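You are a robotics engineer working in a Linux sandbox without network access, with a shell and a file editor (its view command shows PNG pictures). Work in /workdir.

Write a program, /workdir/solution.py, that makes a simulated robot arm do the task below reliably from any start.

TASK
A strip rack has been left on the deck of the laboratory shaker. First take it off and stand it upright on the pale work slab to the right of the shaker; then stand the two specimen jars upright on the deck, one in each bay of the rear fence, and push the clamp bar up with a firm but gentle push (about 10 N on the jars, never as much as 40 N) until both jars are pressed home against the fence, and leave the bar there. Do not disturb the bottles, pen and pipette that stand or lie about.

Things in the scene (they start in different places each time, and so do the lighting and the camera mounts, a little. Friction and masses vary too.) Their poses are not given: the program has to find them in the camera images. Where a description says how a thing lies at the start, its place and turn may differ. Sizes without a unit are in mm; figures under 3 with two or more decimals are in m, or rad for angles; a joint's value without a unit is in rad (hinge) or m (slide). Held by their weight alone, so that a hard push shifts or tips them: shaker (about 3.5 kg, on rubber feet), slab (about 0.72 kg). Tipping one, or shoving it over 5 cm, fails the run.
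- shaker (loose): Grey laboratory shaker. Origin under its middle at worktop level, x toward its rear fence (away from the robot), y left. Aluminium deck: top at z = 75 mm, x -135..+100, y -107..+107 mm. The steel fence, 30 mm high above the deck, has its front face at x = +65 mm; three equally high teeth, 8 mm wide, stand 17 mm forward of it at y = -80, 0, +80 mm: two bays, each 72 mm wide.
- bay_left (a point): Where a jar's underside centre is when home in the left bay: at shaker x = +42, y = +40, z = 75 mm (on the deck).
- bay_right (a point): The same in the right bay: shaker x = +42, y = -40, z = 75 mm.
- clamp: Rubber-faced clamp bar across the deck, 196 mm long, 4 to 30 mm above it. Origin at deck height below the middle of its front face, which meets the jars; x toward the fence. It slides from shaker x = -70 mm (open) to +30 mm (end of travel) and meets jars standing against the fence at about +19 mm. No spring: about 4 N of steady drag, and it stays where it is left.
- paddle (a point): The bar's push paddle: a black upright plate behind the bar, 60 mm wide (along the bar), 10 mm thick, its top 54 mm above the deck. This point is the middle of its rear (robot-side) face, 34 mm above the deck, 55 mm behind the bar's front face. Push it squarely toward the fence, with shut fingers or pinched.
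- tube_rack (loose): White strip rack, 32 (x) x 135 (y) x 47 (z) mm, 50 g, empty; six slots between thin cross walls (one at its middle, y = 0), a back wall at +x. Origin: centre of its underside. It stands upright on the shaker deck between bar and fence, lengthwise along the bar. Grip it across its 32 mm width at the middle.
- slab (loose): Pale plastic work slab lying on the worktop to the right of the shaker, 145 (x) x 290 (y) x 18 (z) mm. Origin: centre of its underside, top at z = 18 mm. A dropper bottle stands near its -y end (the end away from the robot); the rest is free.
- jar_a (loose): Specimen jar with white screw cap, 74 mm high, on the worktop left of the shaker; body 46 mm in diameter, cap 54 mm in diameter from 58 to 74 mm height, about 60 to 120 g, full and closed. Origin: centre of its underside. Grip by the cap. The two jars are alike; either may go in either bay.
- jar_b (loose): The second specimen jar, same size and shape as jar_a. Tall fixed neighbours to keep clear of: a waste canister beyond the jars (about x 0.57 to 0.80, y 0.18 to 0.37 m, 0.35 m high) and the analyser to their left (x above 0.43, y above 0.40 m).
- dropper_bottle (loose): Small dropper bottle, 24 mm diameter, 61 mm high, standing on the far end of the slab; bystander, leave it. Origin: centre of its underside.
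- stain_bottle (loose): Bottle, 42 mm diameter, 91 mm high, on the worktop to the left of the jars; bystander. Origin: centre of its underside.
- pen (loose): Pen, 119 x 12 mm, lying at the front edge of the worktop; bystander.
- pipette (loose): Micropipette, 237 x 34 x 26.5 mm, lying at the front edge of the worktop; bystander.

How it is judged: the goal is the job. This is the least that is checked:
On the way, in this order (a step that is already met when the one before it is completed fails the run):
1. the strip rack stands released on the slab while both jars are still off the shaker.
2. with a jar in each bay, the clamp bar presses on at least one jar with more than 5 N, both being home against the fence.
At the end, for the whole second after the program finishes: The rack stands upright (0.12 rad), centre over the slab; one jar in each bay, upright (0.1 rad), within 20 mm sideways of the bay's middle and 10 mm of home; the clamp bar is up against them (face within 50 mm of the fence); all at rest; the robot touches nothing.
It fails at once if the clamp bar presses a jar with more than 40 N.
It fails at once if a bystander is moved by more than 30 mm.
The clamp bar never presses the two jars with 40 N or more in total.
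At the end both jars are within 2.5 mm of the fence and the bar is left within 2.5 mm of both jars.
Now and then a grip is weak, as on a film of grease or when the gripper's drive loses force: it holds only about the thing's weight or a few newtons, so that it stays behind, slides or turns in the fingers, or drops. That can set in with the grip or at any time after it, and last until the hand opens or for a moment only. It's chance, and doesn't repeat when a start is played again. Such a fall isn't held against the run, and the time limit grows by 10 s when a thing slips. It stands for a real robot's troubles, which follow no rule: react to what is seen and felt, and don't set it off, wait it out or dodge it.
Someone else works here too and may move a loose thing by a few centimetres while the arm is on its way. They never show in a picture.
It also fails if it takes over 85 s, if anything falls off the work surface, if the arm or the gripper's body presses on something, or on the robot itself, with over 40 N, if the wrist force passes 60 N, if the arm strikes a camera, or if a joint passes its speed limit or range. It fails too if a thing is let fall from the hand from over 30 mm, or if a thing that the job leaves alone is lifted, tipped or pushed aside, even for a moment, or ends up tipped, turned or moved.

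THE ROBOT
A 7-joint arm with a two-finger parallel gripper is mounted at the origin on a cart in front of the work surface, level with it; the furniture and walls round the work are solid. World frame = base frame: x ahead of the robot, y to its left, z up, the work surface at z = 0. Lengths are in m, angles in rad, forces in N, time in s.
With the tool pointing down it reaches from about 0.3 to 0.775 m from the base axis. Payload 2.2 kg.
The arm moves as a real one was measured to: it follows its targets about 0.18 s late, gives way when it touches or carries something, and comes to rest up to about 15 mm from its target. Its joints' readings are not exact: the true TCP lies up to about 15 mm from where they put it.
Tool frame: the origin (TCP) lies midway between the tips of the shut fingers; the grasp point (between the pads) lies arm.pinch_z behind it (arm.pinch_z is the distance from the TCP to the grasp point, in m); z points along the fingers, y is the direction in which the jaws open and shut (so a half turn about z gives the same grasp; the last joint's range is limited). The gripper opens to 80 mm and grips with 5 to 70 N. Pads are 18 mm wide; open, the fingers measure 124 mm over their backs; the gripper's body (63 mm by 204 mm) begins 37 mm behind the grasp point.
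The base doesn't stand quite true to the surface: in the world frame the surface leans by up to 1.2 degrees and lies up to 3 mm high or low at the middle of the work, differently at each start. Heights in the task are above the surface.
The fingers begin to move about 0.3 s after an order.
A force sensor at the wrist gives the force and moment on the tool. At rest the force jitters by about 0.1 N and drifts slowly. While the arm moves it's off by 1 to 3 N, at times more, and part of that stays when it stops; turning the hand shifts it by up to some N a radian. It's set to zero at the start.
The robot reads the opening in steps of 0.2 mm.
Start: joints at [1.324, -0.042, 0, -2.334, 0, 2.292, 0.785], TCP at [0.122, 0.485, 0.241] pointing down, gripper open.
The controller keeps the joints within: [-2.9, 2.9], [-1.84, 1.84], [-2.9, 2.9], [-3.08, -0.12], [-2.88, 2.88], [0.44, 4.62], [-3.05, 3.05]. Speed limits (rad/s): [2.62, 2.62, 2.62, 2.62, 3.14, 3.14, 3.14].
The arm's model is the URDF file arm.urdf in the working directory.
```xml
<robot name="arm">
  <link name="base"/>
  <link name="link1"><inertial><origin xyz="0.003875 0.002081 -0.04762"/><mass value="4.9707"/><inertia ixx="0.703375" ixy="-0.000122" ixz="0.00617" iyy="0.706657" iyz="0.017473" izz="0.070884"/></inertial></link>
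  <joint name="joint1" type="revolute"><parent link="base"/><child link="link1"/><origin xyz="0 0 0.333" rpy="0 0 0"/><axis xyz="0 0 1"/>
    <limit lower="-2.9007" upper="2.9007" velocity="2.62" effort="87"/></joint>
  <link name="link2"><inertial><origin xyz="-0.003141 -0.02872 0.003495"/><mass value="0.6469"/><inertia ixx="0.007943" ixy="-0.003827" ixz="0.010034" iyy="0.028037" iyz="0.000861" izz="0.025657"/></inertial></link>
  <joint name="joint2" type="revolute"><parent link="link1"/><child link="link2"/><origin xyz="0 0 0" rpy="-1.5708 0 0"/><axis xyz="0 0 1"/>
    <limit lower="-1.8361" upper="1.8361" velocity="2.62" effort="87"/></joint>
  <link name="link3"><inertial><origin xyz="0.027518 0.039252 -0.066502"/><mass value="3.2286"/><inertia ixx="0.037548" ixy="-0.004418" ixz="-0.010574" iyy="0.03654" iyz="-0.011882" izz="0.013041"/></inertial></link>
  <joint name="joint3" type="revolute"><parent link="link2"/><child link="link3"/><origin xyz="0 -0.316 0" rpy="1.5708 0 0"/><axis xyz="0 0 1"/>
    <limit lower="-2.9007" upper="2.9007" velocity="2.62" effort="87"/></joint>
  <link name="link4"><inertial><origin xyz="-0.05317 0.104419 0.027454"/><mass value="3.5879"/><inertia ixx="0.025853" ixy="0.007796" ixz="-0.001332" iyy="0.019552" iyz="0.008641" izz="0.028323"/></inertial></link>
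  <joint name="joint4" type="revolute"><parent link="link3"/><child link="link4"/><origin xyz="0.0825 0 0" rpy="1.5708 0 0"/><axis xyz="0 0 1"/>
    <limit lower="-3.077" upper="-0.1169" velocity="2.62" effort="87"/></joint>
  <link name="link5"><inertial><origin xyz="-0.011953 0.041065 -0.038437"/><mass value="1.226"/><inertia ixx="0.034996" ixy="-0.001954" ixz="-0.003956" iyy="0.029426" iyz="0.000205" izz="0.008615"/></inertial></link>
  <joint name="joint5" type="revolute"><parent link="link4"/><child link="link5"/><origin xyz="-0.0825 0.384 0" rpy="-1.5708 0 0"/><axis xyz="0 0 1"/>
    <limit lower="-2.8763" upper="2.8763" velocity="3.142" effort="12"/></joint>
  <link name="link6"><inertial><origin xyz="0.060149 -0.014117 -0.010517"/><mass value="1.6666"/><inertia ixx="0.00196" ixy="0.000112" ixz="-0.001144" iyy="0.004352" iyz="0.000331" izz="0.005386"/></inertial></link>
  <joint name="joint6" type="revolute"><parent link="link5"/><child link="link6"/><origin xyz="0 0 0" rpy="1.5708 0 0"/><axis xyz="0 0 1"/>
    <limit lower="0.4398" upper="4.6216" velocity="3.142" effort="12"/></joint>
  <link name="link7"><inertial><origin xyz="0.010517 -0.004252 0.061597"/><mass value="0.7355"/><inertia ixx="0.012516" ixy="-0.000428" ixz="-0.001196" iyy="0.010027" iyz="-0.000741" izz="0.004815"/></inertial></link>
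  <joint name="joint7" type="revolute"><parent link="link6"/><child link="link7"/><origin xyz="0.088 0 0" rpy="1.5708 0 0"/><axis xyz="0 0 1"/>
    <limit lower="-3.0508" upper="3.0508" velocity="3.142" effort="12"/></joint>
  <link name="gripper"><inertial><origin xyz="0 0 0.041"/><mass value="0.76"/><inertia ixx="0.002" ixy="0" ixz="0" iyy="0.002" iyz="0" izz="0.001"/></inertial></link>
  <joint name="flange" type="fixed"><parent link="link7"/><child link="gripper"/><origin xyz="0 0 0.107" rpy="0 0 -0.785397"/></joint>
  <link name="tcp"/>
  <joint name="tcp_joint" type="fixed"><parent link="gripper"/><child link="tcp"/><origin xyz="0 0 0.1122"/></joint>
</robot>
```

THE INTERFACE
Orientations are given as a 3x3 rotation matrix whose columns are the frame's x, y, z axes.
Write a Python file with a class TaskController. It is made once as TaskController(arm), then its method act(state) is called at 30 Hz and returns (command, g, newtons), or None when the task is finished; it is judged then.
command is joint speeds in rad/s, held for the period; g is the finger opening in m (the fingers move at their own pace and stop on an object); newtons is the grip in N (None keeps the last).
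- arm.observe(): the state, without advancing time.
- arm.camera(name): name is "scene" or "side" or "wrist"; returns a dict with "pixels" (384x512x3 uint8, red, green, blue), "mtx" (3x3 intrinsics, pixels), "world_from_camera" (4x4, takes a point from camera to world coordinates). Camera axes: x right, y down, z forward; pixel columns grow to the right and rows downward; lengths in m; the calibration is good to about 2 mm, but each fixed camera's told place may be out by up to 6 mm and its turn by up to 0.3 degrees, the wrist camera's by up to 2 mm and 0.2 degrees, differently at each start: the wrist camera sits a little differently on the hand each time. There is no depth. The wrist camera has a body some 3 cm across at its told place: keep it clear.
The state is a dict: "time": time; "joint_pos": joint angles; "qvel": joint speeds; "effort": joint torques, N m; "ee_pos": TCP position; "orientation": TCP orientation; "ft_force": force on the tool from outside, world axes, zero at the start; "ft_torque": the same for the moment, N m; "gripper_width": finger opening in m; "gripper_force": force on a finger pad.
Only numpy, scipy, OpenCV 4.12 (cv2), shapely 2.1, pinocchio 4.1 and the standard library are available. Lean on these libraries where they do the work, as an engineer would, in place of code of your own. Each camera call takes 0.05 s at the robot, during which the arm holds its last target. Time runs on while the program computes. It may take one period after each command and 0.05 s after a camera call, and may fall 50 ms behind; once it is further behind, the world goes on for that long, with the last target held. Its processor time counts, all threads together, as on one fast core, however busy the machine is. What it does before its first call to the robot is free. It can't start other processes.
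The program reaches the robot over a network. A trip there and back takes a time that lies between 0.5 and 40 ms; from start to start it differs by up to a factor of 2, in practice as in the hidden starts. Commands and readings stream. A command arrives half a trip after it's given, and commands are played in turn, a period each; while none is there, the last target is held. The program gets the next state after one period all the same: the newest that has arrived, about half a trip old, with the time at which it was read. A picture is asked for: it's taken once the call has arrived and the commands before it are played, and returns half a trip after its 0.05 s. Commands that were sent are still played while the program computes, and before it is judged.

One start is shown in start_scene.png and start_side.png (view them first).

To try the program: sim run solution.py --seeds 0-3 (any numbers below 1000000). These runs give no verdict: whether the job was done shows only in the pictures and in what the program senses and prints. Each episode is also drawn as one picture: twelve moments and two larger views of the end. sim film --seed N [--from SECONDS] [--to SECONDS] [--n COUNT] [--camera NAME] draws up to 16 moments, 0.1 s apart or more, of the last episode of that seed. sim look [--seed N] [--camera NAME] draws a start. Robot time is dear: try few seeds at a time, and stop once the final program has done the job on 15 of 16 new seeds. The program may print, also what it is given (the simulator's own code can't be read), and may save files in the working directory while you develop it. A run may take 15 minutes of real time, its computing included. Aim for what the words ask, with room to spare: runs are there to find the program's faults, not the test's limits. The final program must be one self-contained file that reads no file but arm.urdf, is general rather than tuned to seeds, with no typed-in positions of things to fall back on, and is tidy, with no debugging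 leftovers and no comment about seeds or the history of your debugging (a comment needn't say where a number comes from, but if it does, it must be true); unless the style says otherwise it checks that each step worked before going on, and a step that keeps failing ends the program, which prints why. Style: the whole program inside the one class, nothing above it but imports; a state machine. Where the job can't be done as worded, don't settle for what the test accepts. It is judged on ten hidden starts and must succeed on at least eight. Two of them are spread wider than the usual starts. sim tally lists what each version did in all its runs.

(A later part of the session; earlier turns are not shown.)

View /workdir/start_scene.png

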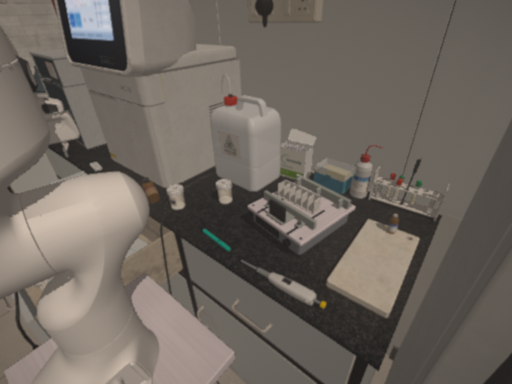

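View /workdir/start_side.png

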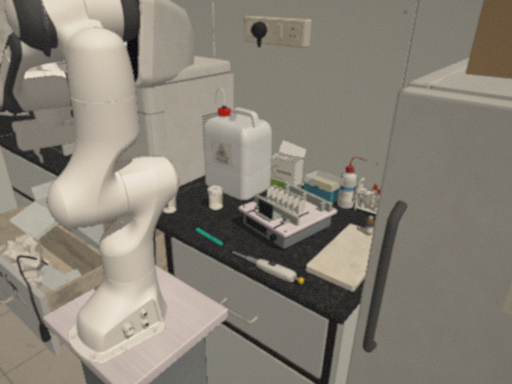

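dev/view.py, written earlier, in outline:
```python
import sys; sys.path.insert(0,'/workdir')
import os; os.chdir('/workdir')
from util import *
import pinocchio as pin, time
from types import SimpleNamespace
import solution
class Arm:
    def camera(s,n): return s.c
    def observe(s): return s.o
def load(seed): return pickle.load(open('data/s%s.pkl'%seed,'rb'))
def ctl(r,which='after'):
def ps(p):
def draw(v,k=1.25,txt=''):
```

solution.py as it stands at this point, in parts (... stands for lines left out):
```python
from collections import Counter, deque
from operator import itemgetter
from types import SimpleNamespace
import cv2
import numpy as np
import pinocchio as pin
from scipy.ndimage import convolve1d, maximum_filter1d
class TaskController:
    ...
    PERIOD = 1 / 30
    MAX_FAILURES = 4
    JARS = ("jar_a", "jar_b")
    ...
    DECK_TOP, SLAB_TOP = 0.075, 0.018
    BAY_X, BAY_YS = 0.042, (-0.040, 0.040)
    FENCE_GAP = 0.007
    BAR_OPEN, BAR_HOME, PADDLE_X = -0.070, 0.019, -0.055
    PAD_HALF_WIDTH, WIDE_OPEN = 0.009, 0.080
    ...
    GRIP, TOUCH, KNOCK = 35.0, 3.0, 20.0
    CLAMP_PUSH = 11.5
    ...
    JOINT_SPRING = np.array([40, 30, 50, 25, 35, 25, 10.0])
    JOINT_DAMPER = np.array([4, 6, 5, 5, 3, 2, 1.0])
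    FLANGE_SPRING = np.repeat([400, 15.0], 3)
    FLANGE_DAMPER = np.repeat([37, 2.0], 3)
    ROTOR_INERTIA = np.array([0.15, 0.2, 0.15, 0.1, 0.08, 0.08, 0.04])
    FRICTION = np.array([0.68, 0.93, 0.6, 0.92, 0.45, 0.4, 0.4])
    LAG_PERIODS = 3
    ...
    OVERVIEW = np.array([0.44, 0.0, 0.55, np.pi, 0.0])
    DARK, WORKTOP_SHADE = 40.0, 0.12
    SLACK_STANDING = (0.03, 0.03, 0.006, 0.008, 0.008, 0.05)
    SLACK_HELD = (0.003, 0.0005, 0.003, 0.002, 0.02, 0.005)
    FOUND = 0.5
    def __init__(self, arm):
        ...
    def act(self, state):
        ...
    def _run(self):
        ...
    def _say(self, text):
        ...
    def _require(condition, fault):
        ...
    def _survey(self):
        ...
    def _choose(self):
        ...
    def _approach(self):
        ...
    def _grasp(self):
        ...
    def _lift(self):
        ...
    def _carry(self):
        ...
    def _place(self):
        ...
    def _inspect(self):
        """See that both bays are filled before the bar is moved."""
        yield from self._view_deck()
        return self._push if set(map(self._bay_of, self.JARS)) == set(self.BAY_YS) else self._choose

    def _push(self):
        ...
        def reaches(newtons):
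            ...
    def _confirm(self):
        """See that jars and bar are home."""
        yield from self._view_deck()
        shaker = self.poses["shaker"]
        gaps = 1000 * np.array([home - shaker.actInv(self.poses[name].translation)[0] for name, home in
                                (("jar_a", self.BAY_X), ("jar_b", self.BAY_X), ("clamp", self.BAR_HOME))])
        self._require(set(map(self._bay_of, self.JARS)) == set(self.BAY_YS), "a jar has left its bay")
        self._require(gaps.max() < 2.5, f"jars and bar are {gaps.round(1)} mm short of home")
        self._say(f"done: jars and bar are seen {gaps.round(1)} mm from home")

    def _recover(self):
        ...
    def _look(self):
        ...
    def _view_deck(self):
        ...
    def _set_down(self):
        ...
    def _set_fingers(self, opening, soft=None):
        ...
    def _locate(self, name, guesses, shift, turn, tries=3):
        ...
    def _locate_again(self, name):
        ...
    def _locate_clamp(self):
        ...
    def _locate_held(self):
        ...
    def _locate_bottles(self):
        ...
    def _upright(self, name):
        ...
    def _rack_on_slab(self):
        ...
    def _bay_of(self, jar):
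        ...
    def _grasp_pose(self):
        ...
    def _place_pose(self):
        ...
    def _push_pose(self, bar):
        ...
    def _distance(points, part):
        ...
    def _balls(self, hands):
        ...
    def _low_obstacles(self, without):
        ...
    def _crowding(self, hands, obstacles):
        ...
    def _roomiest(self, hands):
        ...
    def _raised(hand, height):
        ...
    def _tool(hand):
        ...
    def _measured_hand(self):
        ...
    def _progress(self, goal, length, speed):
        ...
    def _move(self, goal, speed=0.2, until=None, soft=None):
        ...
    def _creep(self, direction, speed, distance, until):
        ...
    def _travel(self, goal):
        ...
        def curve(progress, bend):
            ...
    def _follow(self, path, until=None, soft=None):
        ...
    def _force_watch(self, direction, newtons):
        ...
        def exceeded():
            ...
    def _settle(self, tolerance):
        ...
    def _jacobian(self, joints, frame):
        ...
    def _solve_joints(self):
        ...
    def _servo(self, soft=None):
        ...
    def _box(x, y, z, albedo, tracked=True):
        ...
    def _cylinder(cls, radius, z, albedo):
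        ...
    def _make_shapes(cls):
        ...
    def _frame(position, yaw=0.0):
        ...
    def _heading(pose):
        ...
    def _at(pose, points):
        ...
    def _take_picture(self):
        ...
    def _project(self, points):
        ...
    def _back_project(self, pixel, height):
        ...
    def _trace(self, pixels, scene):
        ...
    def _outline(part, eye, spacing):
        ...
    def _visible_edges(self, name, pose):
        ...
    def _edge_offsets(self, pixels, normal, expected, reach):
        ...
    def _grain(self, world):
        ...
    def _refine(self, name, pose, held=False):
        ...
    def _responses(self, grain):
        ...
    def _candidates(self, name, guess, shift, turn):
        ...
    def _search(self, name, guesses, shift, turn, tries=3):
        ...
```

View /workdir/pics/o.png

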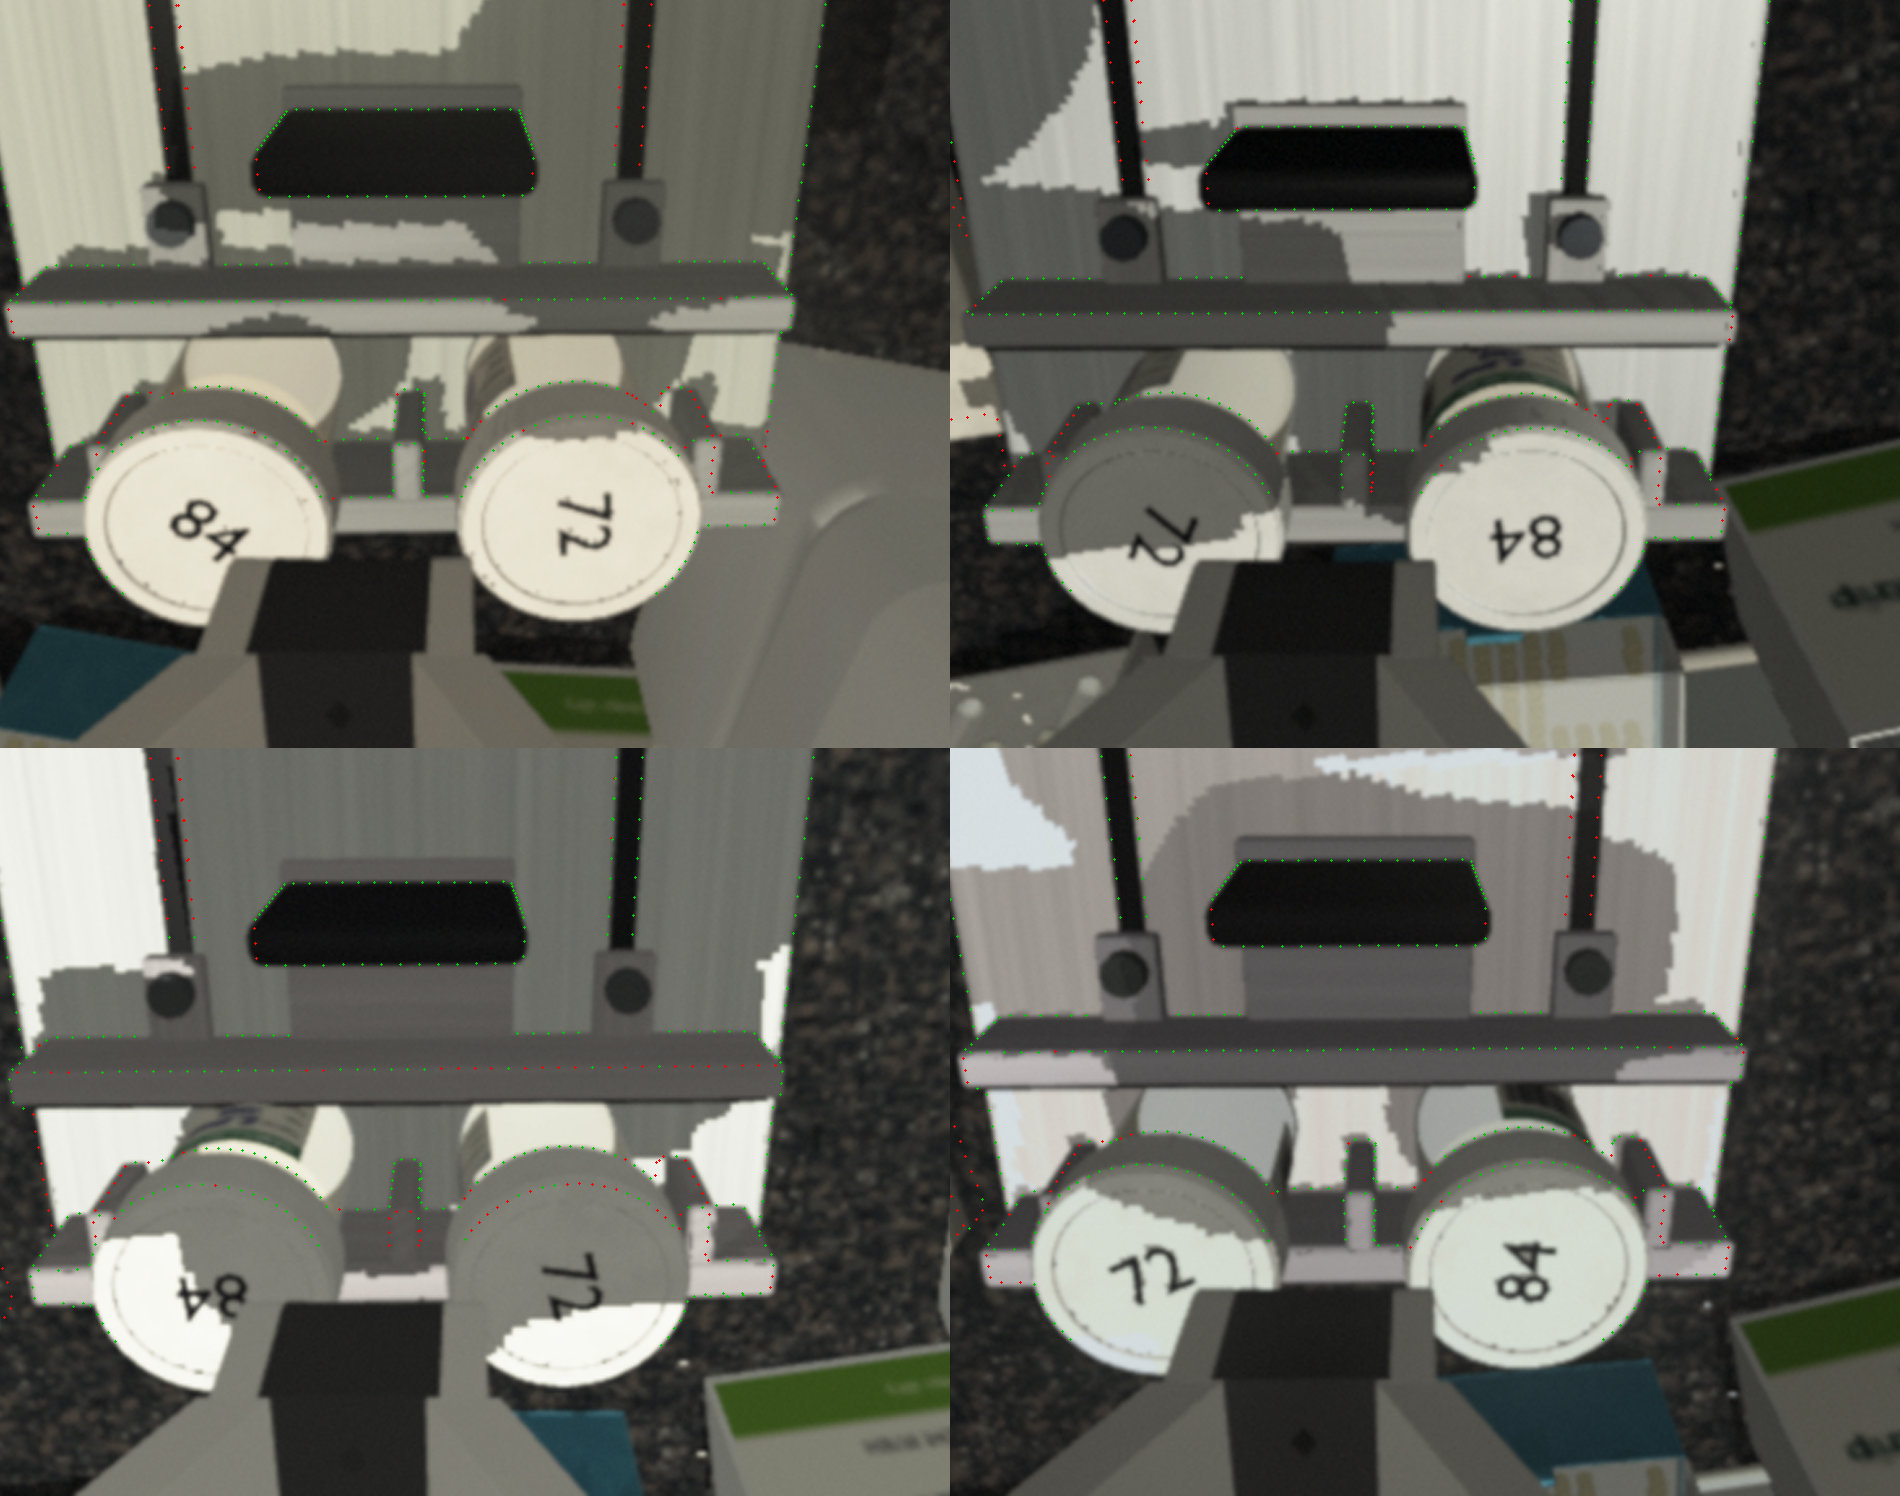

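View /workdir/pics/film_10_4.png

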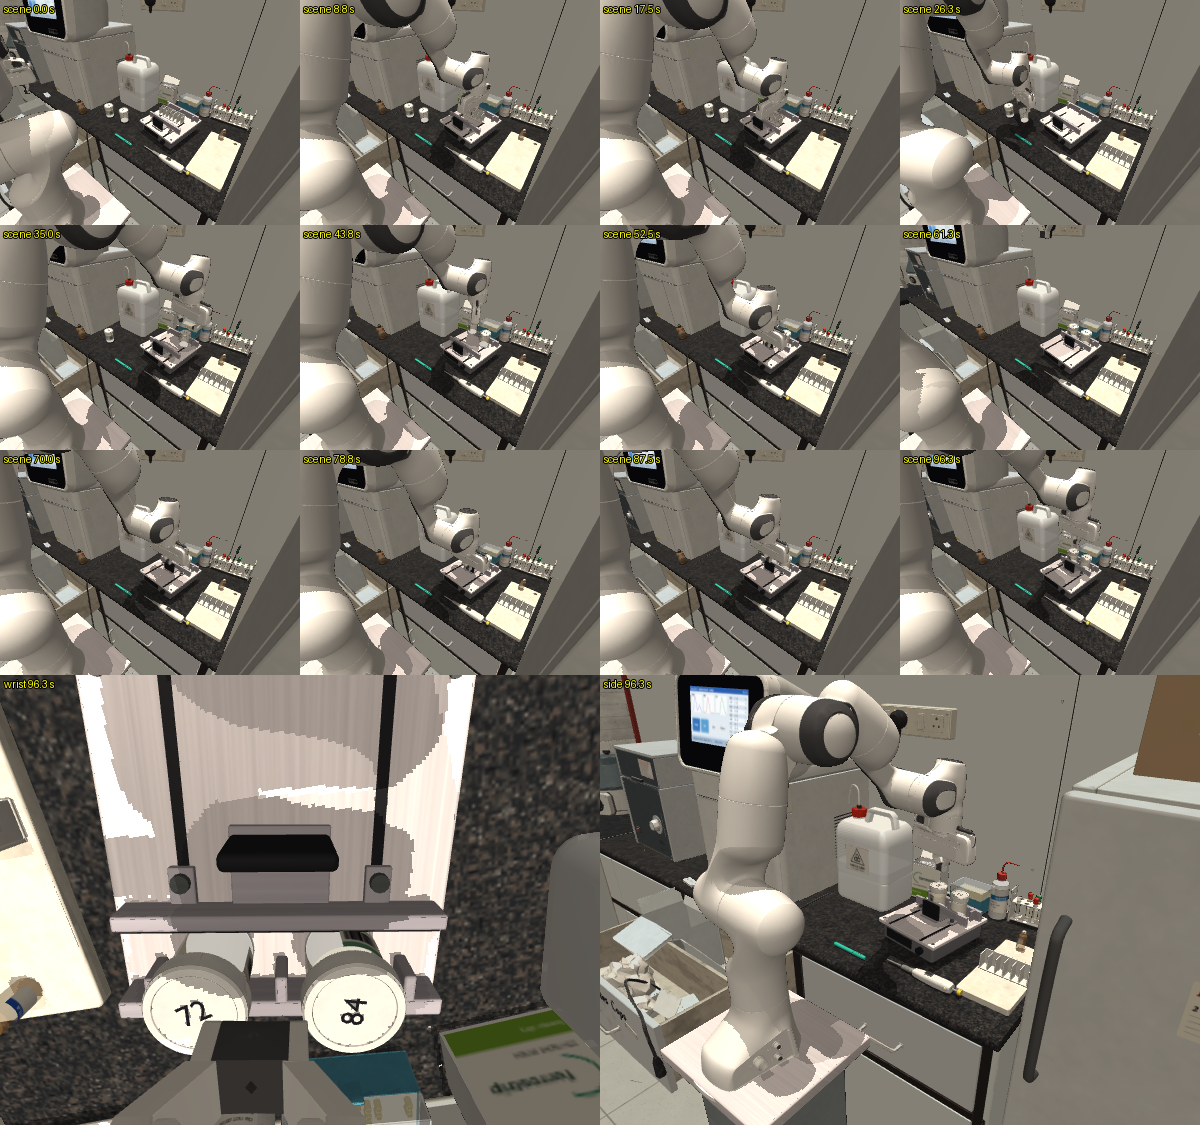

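```bash
cd /workdir/dev; cat > touch.py <<'E'
from view import *
for s in sys.argv[1:]:
    L,S,M=load(s); T=np.array([l[0]['time'] for l in L])
    for i,r in enumerate(S):
        if r['where']=='_place':
            n=r['item']; k=max(j for j in range(len(L)) if L[j][4] and T[j]<r['o']['time'])
            lf=[q for q in S[:i] if q['where']=='_lift'][-1]; H=pin.SE3(L[k][0]['orientation'],L[k][0]['ee_pos'])*pin.SE3(lf['held'])
            sup=pin.SE3(r['after']['slab' if n=='rack' else 'shaker'])
            print(s,n,'by touch',(sup.actInv(H.translation)*1000).round(1),'seen',ps(sup.actInv(pin.SE3(r['after'][n]))),'w %.1f'%(1000*L[k][0]['gripper_width']))
    a=S[0]['after']
    for r in S[1:]:
        if r['where']=='_approach': print('    overview->close',r['item'],((r['after'][r['item']]-a[r['item']])[:3,3]*1000).round())
E
python3 touch.py 1 2 3 4
cat > calib3.py <<'E'
from view import *
from scipy.optimize import least_squares
from scipy.sparse import lil_matrix
V=[]
for s in (1,2,3,4):
    L,S,M=load(s); nd=0
    for i,r in enumerate(S):
        if r['where']=='_view_deck': nd+=1
        if i==0 or (r['where']=='_view_deck' and nd<3) or (r['where']=='_place' and r['item']!='rack') or i==1:
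            v=ctl(r); sh=v.poses['shaker']; v.tag=(s,r['where'],nd)
            v.names=['shaker']+[n for n in('clamp','rack','jar_a','jar_b') if (i<2 and n in('clamp','rack')) or (nd and n!='rack') or (r['where']=='_place' and n in(r['item'],'clamp'))]
            v.rel={n:np.r_[sh.actInv(v.poses[n]).translation[:2]*1000,np.degrees(v._heading(sh.actInv(v.poses[n])))] for n in v.names[1:]}
            V.append(v)
box=v._box; cyl=v._cylinder; F=lambda p,y:v._frame(np.array(p)/1000,np.radians(y))
P=dict(dx0=-141.5,dx1=98.5,dy=110,fx=76,fy=103.5,sy=61,sw=3.5,se=13,bx=-10,by=100,p0=11,pw=29.5,px=-45,rx=15.6,ry=67.4,rt=1.3,rb=3,jr=22.5,cr=27,cz=58,tw=4)
ks=list(P); shapes=v.shapes
for v in V: v.shapes=shapes
def build(P):
    p=SimpleNamespace(**P)
    shapes['shaker']=[box((p.dx0,p.dx1),(-p.dy,p.dy),(72,75),.9),box((p.dx0,p.dx1),(-p.dy,p.dy),(0,72),.3,False),box((65,p.fx),(-p.fy,p.fy),(75,105),.7),*(box((48,65),(y-p.tw,y+p.tw),(75,105),.7) for y in(-80,0,80)),*(box((p.dx0,p.se),(y-p.sw,y+p.sw),(74,75.2),.05) for y in(-p.sy,p.sy))]
    shapes['clamp']=[box((p.bx,0),(-p.by,p.by),(4,30),.7),box((-55,p.px),(-p.pw,p.pw),(p.p0,54),.03),box((-57,p.bx),(-31,31),(0,p.p0),.8,False),*(box((-34,-10),(y-9,y+9),(0,10),np.nan,False) for y in(-62,62))]
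    shapes['rack']=[box((p.rx-p.rb,p.rx),(-p.ry-p.rt,p.ry+p.rt),(0,47),.9),box((-p.rx,p.rx),(-p.ry-p.rt,p.ry+p.rt),(0,2.5),.9),*(box((-p.rx,p.rx),(y-p.rt,y+p.rt),(0,47),.9) for y in np.linspace(-p.ry,p.ry,7))]
    shapes['jar_a']=shapes['jar_b']=[cyl(p.jr,(0,p.cz),1.8),cyl(p.cr,(p.cz,74),.9)]
nk=len(ks)
def poses(x,vi):
    v=V[vi]; y=x[nk+14*vi:nk+14*vi+14]; s=v.poses['shaker']*pin.exp6(y[:6]/1000); o=dict(shaker=s)
    d=dict(clamp=[y[6],0,0],rack=y[7:10],jar_a=[y[10],y[11],0],jar_b=[y[12],y[13],0]); rel={}
    for n in v.names[1:]:
        r=rel[n]=(v.rel[n]+d[n])*((1,0,0) if n=='clamp' else 1); o[n]=s*F([r[0],r[1],75],r[2])
    return o,rel
for it in range(4):
    build(P); obs=[]
    for vi,v in enumerate(V):
        for n in v.names:
            pts,N,E=v._visible_edges(n,v.poses[n])
            if len(pts)<10: continue
            W=v._at(v.poses[n],pts); g=v._grain(W); px=v._project(W); o,w=v._edge_offsets(px,N*g,E,3)
            C=np.array([p.centre for p in shapes[n]]); H=np.array([p.half for p in shapes[n]]); U=(pts[:,None]-C)/H; A=np.sort(abs(U),2)
            idx=(abs(np.hypot(U[...,0],U[...,1])-1) if 'jar' in n else abs(A[...,2]-1)+abs(A[...,1]-1)).round(6).argmin(1)
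            obs.append((vi,n,idx,U[np.arange(len(U)),idx],px+o[:,None]*N*g,N,w/g**.5))
    def res(x):
        build(dict(zip(ks,x))); out=[]; PS=[poses(x,vi)[0] for vi in range(len(V))]
        for vi,n,idx,U,t,N,w in obs:
            C=np.array([p.centre for p in shapes[n]]); H=np.array([p.half for p in shapes[n]]); v=V[vi]
            out.append(((v._project(v._at(PS[vi][n],C[idx]+U*H[idx]))-t)*N).sum(1)*w)
        return np.concatenate(out+[x[nk:]*.02])
    x=np.r_[list(P.values()),np.zeros(14*len(V))]; rows=np.concatenate([np.full(len(o[2]),o[0]) for o in obs]+[np.repeat(np.arange(len(V)),14)])
    for k in range(6):
        r=res(x); J=np.zeros((len(r),len(x)))
        for j in range(nk): d=x.copy(); d[j]+=1e-3; J[:,j]=(res(d)-r)/1e-3
        for j in range(14): d=x.copy(); d[nk+j::14]+=1e-3; J[np.arange(len(r)),nk+14*rows+j]=(res(d)-r)/1e-3
        w=1/(1+(r/.7)**2); x-=np.linalg.solve(J.T*w@J+1e-6*np.eye(len(x)),J.T*w@r)
    P.update(zip(ks,x.round(2).tolist()))
    for vi,v in enumerate(V): o,rel=poses(x,vi); v.poses.update(o); v.rel=rel
    print(P,np.median(abs(r)))
for v in V: print(v.tag,ps(v.poses['shaker']),{k:r[:2].round(1).tolist() for k,r in v.rel.items()})
E
python3 calib3.py
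```

```text
1 rack by touch [-2.7 52.1 16.1] seen [-2.2 53.6 16.6] [ -0.5  -0.6 -89.8] w 30.5
1 jar_a by touch [ 33.4 -37.4  76.6] seen [ 36.4 -41.1  74.9] [ -0.9  -2.1 -11.5] w 52.6
1 jar_b by touch [35.8 42.2 76.2] seen [36.8 38.4 75.3] [ -0.5  -2.  -41. ] w 52.3
    overview->close rack [-15.  12.   7.]
    overview->close jar_a [-8. 17.  6.]
    overview->close jar_b [-8. 18.  8.]
2 rack by touch [-1.7 30.3 15.3] seen [-1.3 29.7 16.4] [ -0.1  -0.4 -89.9] w 30.5
2 jar_b by touch [ 33.9 -40.7  75.9] seen [ 33.4 -38.9  75.9] [ 0.8  0.5 53.9] w 52.8
2 jar_a by touch [33.6 41.4 76.7] seen [35.7 42.1 76. ] [0.4 0.2 9.1] w 52.1
    overview->close rack [-13.  10.  -1.]
    overview->close jar_b [8. 6. 5.]
    overview->close jar_a [-9. 16.  8.]
3 rack by touch [-1.6 26.7 15.1] seen [-1.8 25.6 15.7] [ -0.4  -0.6 -90. ] w 30.6
3 jar_a by touch [ 34.3 -38.5  74.7] seen [ 35.  -38.7  74.3] [-0.4  2.2  2.8] w 52.1
3 jar_b by touch [35.  43.6 76.3] seen [33.2 41.2 77.3] [ -2.6   1.5 -72. ] w 52.0
    overview->close rack [-12.  13.   3.]
    overview->close jar_a [-7. 19. -0.]
    overview->close jar_b [-20.  40.   3.]
    overview->close jar_b [-18.  41.   4.]
4 rack by touch [-2.2 22.1 15.2] seen [-1.5 21.5 15.9] [ -0.5  -1.3 -89.6] w 30.5
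4 jar_a by touch [ 33.4 -39.7  77.1] seen [ 36.6 -41.5  75.5] [-0.2 -2.2  8.6] w 52.0
4 jar_b by touch [34.5 42.1 76.8] seen [34.7 39.2 76. ] [  0.3  -0.6 -96. ] w 52.1
    overview->close rack [-14.  12.   4.]
    overview->close rack [-27.  12.   4.]
    overview->close jar_a [-7. 18.  6.]
    overview->close jar_b [-8. 18.  8.]
    overview->close jar_b [-7. 20.  9.]
{'dx0': -135.82, 'dx1': 98.55, 'dy': 107.26, 'fx': 76.13, 'fy': 101.7, 'sy': 60.54, 'sw': 3.41, 'se': 14.29, 'bx': -12.15, 'by': 97.92, 'p0': 5.7, 'pw': 29.13, 'px': -46.35, 'rx': 14.86, 'ry': 64.78, 'rt': 1.36, 'rb': 2.54, 'jr': 23.05, 'cr': 26.69, 'cz': 60.3, 'tw': 3.65} 0.21171141541348007
{'dx0': -135.37, 'dx1': 98.67, 'dy': 107.05, 'fx': 76.04, 'fy': 101.55, 'sy': 60.43, 'sw': 3.4, 'se': 14.37, 'bx': -12.3, 'by': 97.72, 'p0': 5.42, 'pw': 29.12, 'px': -46.48, 'rx': 14.76, 'ry': 64.75, 'rt': 1.34, 'rb': 2.51, 'jr': 23.16, 'cr': 26.66, 'cz': 60.49, 'tw': 3.56} 0.20640663065851672
{'dx0': -135.39, 'dx1': 98.67, 'dy': 107.05, 'fx': 76.06, 'fy': 101.54, 'sy': 60.43, 'sw': 3.4, 'se': 14.39, 'bx': -12.31, 'by': 97.7, 'p0': 5.31, 'pw': 29.13, 'px': -46.5, 'rx': 14.76, 'ry': 64.75, 'rt': 1.34, 'rb': 2.51, 'jr': 23.26, 'cr': 26.67, 'cz': 60.5, 'tw': 3.56} 0.20043843478833556
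{'dx0': -135.37, 'dx1': 98.68, 'dy': 107.04, 'fx': 76.06, 'fy': 101.54, 'sy': 60.42, 'sw': 3.4, 'se': 14.39, 'bx': -12.33, 'by': 97.69, 'p0': 5.29, 'pw': 29.12, 'px': -46.51, 'rx': 14.76, 'ry': 64.75, 'rt': 1.34, 'rb': 2.51, 'jr': 23.26, 'cr': 26.67, 'cz': 60.5, 'tw': 3.56} 0.19669357889866504
(1, '_survey', 0) [577.3  13.3   8.4] [-2.  -0.3  9.7] {'clamp': [-64.4, 0.0], 'rack': [-1.8, -12.8]}
(1, '_approach', 0) [569.1  27.9   4.9] [-1.3 -0.4 11. ] {'clamp': [-68.6, 0.0], 'rack': [-1.4, -11.6]}
(1, '_place', 0) [572.3  26.2   4.4] [-1.6 -0.4 10.7] {'clamp': [-67.3, 0.0], 'jar_a': [33.7, -40.3]}
(1, '_place', 0) [571.4  28.2   7.7] [-0.7 -0.3 11. ] {'clamp': [-66.1, 0.0], 'jar_b': [35.5, 40.9]}
(1, '_view_deck', 1) [574.2  27.2   5.9] [-1.3 -0.5 10.8] {'clamp': [-65.1, 0.0], 'jar_a': [33.4, -39.9], 'jar_b': [34.9, 39.3]}
(1, '_view_deck', 2) [574.3  27.2   5.9] [-1.4 -0.6 10.8] {'clamp': [19.3, 0.0], 'jar_a': [40.9, -41.0], 'jar_b': [40.4, 39.0]}
(2, '_survey', 0) [651.7 -66.6  10.5] [-0.2 -2.3 -9.9] {'clamp': [-60.0, 0.0], 'rack': [-1.9, -9.7]}
(2, '_approach', 0) [643.8 -57.9   3.8] [-0.4 -1.8 -8.8] {'clamp': [-64.6, 0.0], 'rack': [-1.6, -7.7]}
(2, '_place', 0) [645.8 -58.3   3. ] [-0.4 -1.9 -8.9] {'clamp': [-63.3, 0.0], 'jar_b': [35.0, -38.9]}
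(2, '_place', 0) [646.8 -56.6   5.4] [ 0.2 -1.7 -8.7] {'clamp': [-62.8, 0.0], 'jar_a': [36.4, 42.1]}
(2, '_view_deck', 1) [647.7 -56.5   4.8] [-0.2 -1.7 -9. ] {'clamp': [-61.2, 0.0], 'jar_a': [36.0, 41.5], 'jar_b': [34.4, -38.8]}
(2, '_view_deck', 2) [647.9 -56.6   4.8] [-0.3 -1.8 -9. ] {'clamp': [19.6, 0.0], 'jar_a': [41.1, 40.6], 'jar_b': [40.8, -39.4]}
(3, '_survey', 0) [595.7 -61.3  11. ] [-1.4 -3.3 -3.9] {'clamp': [-61.5, 0.0], 'rack': [-1.7, -28.0]}
(3, '_approach', 0) [588.9 -48.6   3.7] [-1.  -2.8 -2.8] {'clamp': [-63.7, 0.0], 'rack': [-1.2, -27.0]}
(3, '_place', 0) [589.2 -50.    3.6] [-0.7 -2.6 -2.8] {'clamp': [-63.6, 0.0], 'jar_a': [37.9, -37.6]}
(3, '_place', 0) [589.5 -48.3   7. ] [-0.2 -1.9 -3. ] {'clamp': [-60.4, 0.0], 'jar_b': [36.7, 40.4]}
(3, '_view_deck', 1) [591.9 -49.3   5.1] [-0.9 -2.8 -2.9] {'clamp': [-63.1, 0.0], 'jar_a': [36.8, -38.4], 'jar_b': [36.7, 38.7]}
(3, '_view_deck', 2) [592.1 -49.3   5.2] [-0.9 -2.8 -3. ] {'clamp': [19.4, 0.0], 'jar_a': [40.6, -38.6], 'jar_b': [39.9, 38.7]}
(4, '_survey', 0) [599.1 -72.3  13.1] [ -1.7  -1.6 -10. ] {'clamp': [-60.1, 0.0], 'rack': [-4.3, 9.1]}
(4, '_approach', 0) [592.6 -59.9   6.9] [-1.4 -1.  -8.8] {'clamp': [-64.5, 0.0], 'rack': [-4.7, 10.7]}
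(4, '_place', 0) [592.6 -61.6   5.9] [-1.6 -1.1 -9.1] {'clamp': [-62.2, 0.0], 'jar_a': [34.0, -42.3]}
(4, '_place', 0) [593.5 -60.5   8.6] [-1.2 -0.7 -8.9] {'clamp': [-62.4, 0.0], 'jar_b': [34.7, 39.9]}
(4, '_view_deck', 1) [594.5 -61.2   7.8] [-1.5 -1.1 -9. ] {'clamp': [-60.7, 0.0], 'jar_a': [33.6, -42.0], 'jar_b': [34.4, 38.7]}
(4, '_view_deck', 2) [594.6 -61.3   7.7] [-1.5 -1.1 -9. ] {'clamp': [19.4, 0.0], 'jar_a': [40.1, -42.1], 'jar_b': [39.9, 38.1]}
```

```bash
cd /workdir/dev; python3 - <<'E'
s=open('calib3.py').read()
s=s.replace("tw=4)","tw=4,fs=0,k1=0,cx=0,cy=0,asp=0)")
s=s.replace("    p=SimpleNamespace(**P)\n","""    p=SimpleNamespace(**P)
    def pr(self,pts):
        u=(_pr(self,pts)-(255.8,196.75))/356.1; u=u*(1+p.k1/100*(u*u).sum(-1,keepdims=True))
        return u*356.1*(1+p.fs/100)*(1,1+p.asp/100)+(255.8+p.cx,196.75+p.cy)
    solution.TaskController._project=pr
""").replace("def build","_pr=solution.TaskController._project\ndef build").replace("range(4):\n    build","range(5):\n    build")
open('calib4.py','w').write(s)
E
python3 calib4.py | tail -26 | head -15
```

```text
{'dx0': -2581.03, 'dx1': 94.39, 'dy': 106.57, 'fx': 72.76, 'fy': 104.62, 'sy': 59.88, 'sw': 3.26, 'se': 11.05, 'bx': -5.18, 'by': 102.23, 'p0': 6.01, 'pw': 32.28, 'px': -47.34, 'rx': 15.73, 'ry': 68.61, 'rt': 1.09, 'rb': -1.16, 'jr': 20.86, 'cr': 25.61, 'cz': 55.92, 'tw': 3.7, 'fs': 6.24, 'k1': 2.02, 'cx': 6.55, 'cy': 9.34, 'asp': -1.89} 0.054823815328872615
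{'dx0': -4551.43, 'dx1': 86.76, 'dy': 106.17, 'fx': 69.22, 'fy': 103.82, 'sy': 60.62, 'sw': 3.36, 'se': 10.32, 'bx': -3.76, 'by': 114.69, 'p0': -557.97, 'pw': 21.1, 'px': -47.78, 'rx': 14.27, 'ry': 68.99, 'rt': 1.1, 'rb': -1.55, 'jr': 23.42, 'cr': 25.62, 'cz': 56.13, 'tw': 4.05, 'fs': 8.44, 'k1': 0.93, 'cx': 1.88, 'cy': 16.23, 'asp': -1.33} 0.03565708869535564
(1, '_survey', 0) [552.7   8.1 -31. ] [-4.1  0.8  9.5] {'clamp': [-70.7, 0.0], 'rack': [16.8, -20.6]}
(1, '_approach', 0) [526.7  19.5  10.4] [ 0.4  1.6 10.1] {'clamp': [-68.2, 0.0], 'rack': [39.0, -7.9]}
(1, '_place', 0) [569.2  31.2  -0.8] [ 1.   1.9 10.7] {'clamp': [-63.2, 0.0], 'jar_a': [28.9, -37.7]}
(1, '_place', 0) [562.6  29.5   3.8] [-0.3  3.8 11.3] {'clamp': [-61.8, 0.0], 'jar_b': [35.8, 40.4]}
(1, '_view_deck', 1) [565.5  27.9  -5.6] [-1.4  0.1 11.5] {'clamp': [-60.9, 0.0], 'jar_a': [31.1, -39.0], 'jar_b': [33.4, 38.9]}
(1, '_view_deck', 2) [576.3  28.5  -4.1] [-3.1  0.7 10.1] {'clamp': [14.4, 0.0], 'jar_a': [42.3, -41.6], 'jar_b': [41.7, 39.3]}
(2, '_survey', 0) [651.8 -76.9 -48.2] [-5.2 -2.7 -9.5] {'clamp': [-61.6, 0.0], 'rack': [1.2, -10.4]}
(2, '_approach', 0) [642.5 -68.7 -15.1] [ -5.4  -1.1 -11.1] {'clamp': [-64.2, 0.0], 'rack': [-4.1, -11.9]}
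(2, '_place', 0) [645.7 -61.3  -6.7] [-1.5 -3.6 -8.3] {'clamp': [-60.2, 0.0], 'jar_b': [36.5, -39.2]}
(2, '_place', 0) [653.4 -59.1  -8.7] [-1.5 -4.3 -8.5] {'clamp': [-65.5, 0.0], 'jar_a': [37.4, 41.0]}
(2, '_view_deck', 1) [653.5 -56.1  -8.5] [-0.7 -1.1 -8.8] {'clamp': [-63.2, 0.0], 'jar_a': [34.8, 41.3], 'jar_b': [33.3, -38.2]}
(2, '_view_deck', 2) [648.1 -58.5 -15.4] [-2.  -1.5 -9. ] {'clamp': [18.5, 0.0], 'jar_a': [42.7, 41.0], 'jar_b': [42.3, -40.0]}
(3, '_survey', 0) [571.5 -57.7 -20.9] [-1.6 -1.2 -4. ] {'clamp': [-54.8, 0.0], 'rack': [18.5, -27.7]}
```

```bash
cd /workdir/dev; sed '$d' calib3.py > calib4.py; cat >> calib4.py <<'E'
_pr=solution.TaskController._project; res0=res; x0=np.r_[list(P.values()),np.zeros(14*len(V))]
for free in ([],[0],[1],[0,1],[0,1,2,3,4]):
    def res(x):
        c=np.zeros(5); c[free]=x[len(x0):]
        def pr(self,pts):
            u=(_pr(self,pts)-(255.8,196.75))/356.1; u=u*(1+c[1]/100*(u*u).sum(-1,keepdims=True))
            return u*356.1*(1+c[0]/100)*(1,1+c[4]/100)+(255.8+c[2],196.75+c[3])
        solution.TaskController._project=pr; return res0(x[:len(x0)])
    x=np.r_[x0,np.zeros(len(free))]
    for k in range(10):
        r=res(x); J=np.zeros((len(r),len(x)))
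        for j in [*range(nk),*range(len(x0),len(x))]: d=x.copy(); d[j]+=1e-3; J[:,j]=(res(d)-r)/1e-3
        for j in range(14): d=x.copy(); d[nk+j:len(x0):14]+=1e-3; J[np.arange(len(r)),nk+14*rows+j]=(res(d)-r)/1e-3
        w=1/(1+(r/.7)**2); x-=np.linalg.solve(J.T*w@J+1e-6*np.eye(len(x)),J.T*w@r)
    print(free,x[len(x0):],np.log1p((r/.7)**2).sum(),dict(zip(ks,x.round(1).tolist())))
    for vi in range(6): o,rel=poses(x,vi); print('   ',V[vi].tag,ps(o['shaker']),{k:r[:2].round(1).tolist() for k,r in rel.items()})
E
python3 calib4.py | tail -35
```

```text
[] [] 3866.595911487625 {'dx0': -135.4, 'dx1': 98.7, 'dy': 107.0, 'fx': 76.1, 'fy': 101.5, 'sy': 60.4, 'sw': 3.4, 'se': 14.4, 'bx': -12.3, 'by': 97.7, 'p0': 5.3, 'pw': 29.1, 'px': -46.5, 'rx': 14.8, 'ry': 64.7, 'rt': 1.3, 'rb': 2.5, 'jr': 23.3, 'cr': 26.7, 'cz': 60.5, 'tw': 3.6}
    (1, '_survey', 0) [577.3  13.3   8.4] [-2.  -0.3  9.7] {'clamp': [-64.4, 0.0], 'rack': [-1.8, -12.8]}
    (1, '_approach', 0) [569.1  27.9   4.9] [-1.3 -0.4 11. ] {'clamp': [-68.6, 0.0], 'rack': [-1.4, -11.6]}
    (1, '_place', 0) [572.3  26.2   4.4] [-1.6 -0.4 10.7] {'clamp': [-67.3, 0.0], 'jar_a': [33.7, -40.3]}
    (1, '_place', 0) [571.4  28.2   7.7] [-0.7 -0.3 11. ] {'clamp': [-66.1, 0.0], 'jar_b': [35.5, 40.9]}
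    (1, '_view_deck', 1) [574.2  27.2   5.9] [-1.3 -0.5 10.8] {'clamp': [-65.1, 0.0], 'jar_a': [33.4, -39.9], 'jar_b': [34.9, 39.3]}
    (1, '_view_deck', 2) [574.3  27.2   5.9] [-1.4 -0.6 10.8] {'clamp': [19.3, 0.0], 'jar_a': [40.9, -41.0], 'jar_b': [40.4, 39.0]}
[0] [-0.7025] 3853.2595352759668 {'dx0': -135.4, 'dx1': 98.7, 'dy': 107.1, 'fx': 76.1, 'fy': 101.6, 'sy': 60.4, 'sw': 3.4, 'se': 14.4, 'bx': -12.4, 'by': 97.7, 'p0': 5.1, 'pw': 29.1, 'px': -46.6, 'rx': 14.8, 'ry': 64.7, 'rt': 1.3, 'rb': 2.5, 'jr': 23.2, 'cr': 26.6, 'cz': 60.5, 'tw': 3.6}
    (1, '_survey', 0) [575.8  13.3  12.1] [-2.  -0.3  9.7] {'clamp': [-64.3, 0.0], 'rack': [-1.9, -12.8]}
    (1, '_approach', 0) [569.   28.2   5.9] [-1.3 -0.4 11. ] {'clamp': [-68.7, 0.0], 'rack': [-1.4, -11.6]}
    (1, '_place', 0) [571.8  26.2   5.6] [-1.6 -0.4 10.7] {'clamp': [-67.2, 0.0], 'jar_a': [33.7, -40.2]}
    (1, '_place', 0) [571.1  28.4   9.1] [-0.8 -0.3 11. ] {'clamp': [-66.1, 0.0], 'jar_b': [35.6, 40.9]}
    (1, '_view_deck', 1) [573.7  27.1   7.5] [-1.3 -0.5 10.8] {'clamp': [-64.9, 0.0], 'jar_a': [33.4, -39.8], 'jar_b': [34.9, 39.3]}
    (1, '_view_deck', 2) [573.8  27.1   7.4] [-1.4 -0.7 10.8] {'clamp': [19.4, 0.0], 'jar_a': [40.8, -40.9], 'jar_b': [40.3, 38.9]}
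[1] [0.5549] 3853.611915083581 {'dx0': -135.3, 'dx1': 98.6, 'dy': 107.0, 'fx': 76.0, 'fy': 101.5, 'sy': 60.4, 'sw': 3.4, 'se': 14.4, 'bx': -12.3, 'by': 97.7, 'p0': 5.1, 'pw': 29.2, 'px': -46.5, 'rx': 14.8, 'ry': 64.8, 'rt': 1.3, 'rb': 2.5, 'jr': 23.2, 'cr': 26.7, 'cz': 60.5, 'tw': 3.6}
    (1, '_survey', 0) [577.3  13.3   8.4] [-2.  -0.4  9.7] {'clamp': [-64.3, 0.0], 'rack': [-1.8, -12.8]}
    (1, '_approach', 0) [569.2  27.8   4.6] [-1.3 -0.4 11. ] {'clamp': [-68.7, 0.0], 'rack': [-1.4, -11.6]}
    (1, '_place', 0) [572.5  26.1   4.1] [-1.7 -0.5 10.7] {'clamp': [-67.2, 0.0], 'jar_a': [33.8, -40.3]}
    (1, '_place', 0) [571.5  28.3   7.6] [-0.6 -0.3 11. ] {'clamp': [-66.0, 0.0], 'jar_b': [35.6, 41.0]}
    (1, '_view_deck', 1) [574.4  27.3   5.7] [-1.2 -0.5 10.8] {'clamp': [-65.1, 0.0], 'jar_a': [33.5, -39.8], 'jar_b': [34.9, 39.4]}
    (1, '_view_deck', 2) [574.5  27.3   5.7] [-1.3 -0.7 10.8] {'clamp': [19.3, 0.0], 'jar_a': [41.0, -40.9], 'jar_b': [40.5, 39.0]}
[0, 1] [-0.5571  0.4371] 3845.6154845405545 {'dx0': -135.4, 'dx1': 98.7, 'dy': 107.0, 'fx': 76.0, 'fy': 101.5, 'sy': 60.4, 'sw': 3.4, 'se': 14.4, 'bx': -12.4, 'by': 97.7, 'p0': 5.0, 'pw': 29.2, 'px': -46.6, 'rx': 14.8, 'ry': 64.7, 'rt': 1.3, 'rb': 2.5, 'jr': 23.2, 'cr': 26.6, 'cz': 60.5, 'tw': 3.6}
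    (1, '_survey', 0) [576.2  13.3  11.3] [-2.  -0.4  9.7] {'clamp': [-64.3, 0.0], 'rack': [-1.9, -12.8]}
    (1, '_approach', 0) [569.1  28.    5.5] [-1.3 -0.4 11. ] {'clamp': [-68.7, 0.0], 'rack': [-1.4, -11.6]}
    (1, '_place', 0) [572.1  26.1   5.2] [-1.7 -0.5 10.7] {'clamp': [-67.1, 0.0], 'jar_a': [33.8, -40.3]}
    (1, '_place', 0) [571.3  28.5   8.7] [-0.7 -0.3 11. ] {'clamp': [-66.0, 0.0], 'jar_b': [35.6, 41.0]}
    (1, '_view_deck', 1) [573.9  27.1   7. ] [-1.2 -0.6 10.8] {'clamp': [-64.9, 0.0], 'jar_a': [33.5, -39.8], 'jar_b': [34.9, 39.3]}
    (1, '_view_deck', 2) [574.   27.2   6.9] [-1.3 -0.7 10.8] {'clamp': [19.4, 0.0], 'jar_a': [40.9, -40.9], 'jar_b': [40.4, 39.0]}
[0, 1, 2, 3, 4] [ 2.794   0.1611 -0.4193  9.9169 -0.6909] 3588.195273426597 {'dx0': -135.4, 'dx1': 98.2, 'dy': 106.6, 'fx': 76.4, 'fy': 101.4, 'sy': 60.2, 'sw': 3.4, 'se': 14.3, 'bx': -12.3, 'by': 97.6, 'p0': 4.8, 'pw': 29.1, 'px': -46.3, 'rx': 14.9, 'ry': 65.1, 'rt': 1.4, 'rb': 2.5, 'jr': 23.5, 'cr': 27.0, 'cz': 59.7, 'tw': 3.6}
    (1, '_survey', 0) [566.4  14.  -11.5] [-1.8  0.5  9.7] {'clamp': [-64.3, 0.0], 'rack': [-1.5, -12.9]}
    (1, '_approach', 0) [568.8  31.9  -0.4] [-0.5 -0.6 11. ] {'clamp': [-68.0, 0.0], 'rack': [-1.3, -12.2]}
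    (1, '_place', 0) [568.   26.2  -2.4] [-1.6  0.3 10.7] {'clamp': [-67.3, 0.0], 'jar_a': [34.8, -40.8]}
    (1, '_place', 0) [568.6  32.    0.6] [-0.1 -0.1 10.9] {'clamp': [-65.7, 0.0], 'jar_b': [36.3, 39.7]}
    (1, '_view_deck', 1) [569.2  26.6  -2.7] [-1.3  0.3 10.8] {'clamp': [-65.1, 0.0], 'jar_a': [34.9, -40.5], 'jar_b': [36.4, 39.6]}
    (1, '_view_deck', 2) [569.4  26.6  -2.5] [-1.3  0.2 10.8] {'clamp': [19.3, 0.0], 'jar_a': [42.4, -41.6], 'jar_b': [41.8, 39.2]}
```

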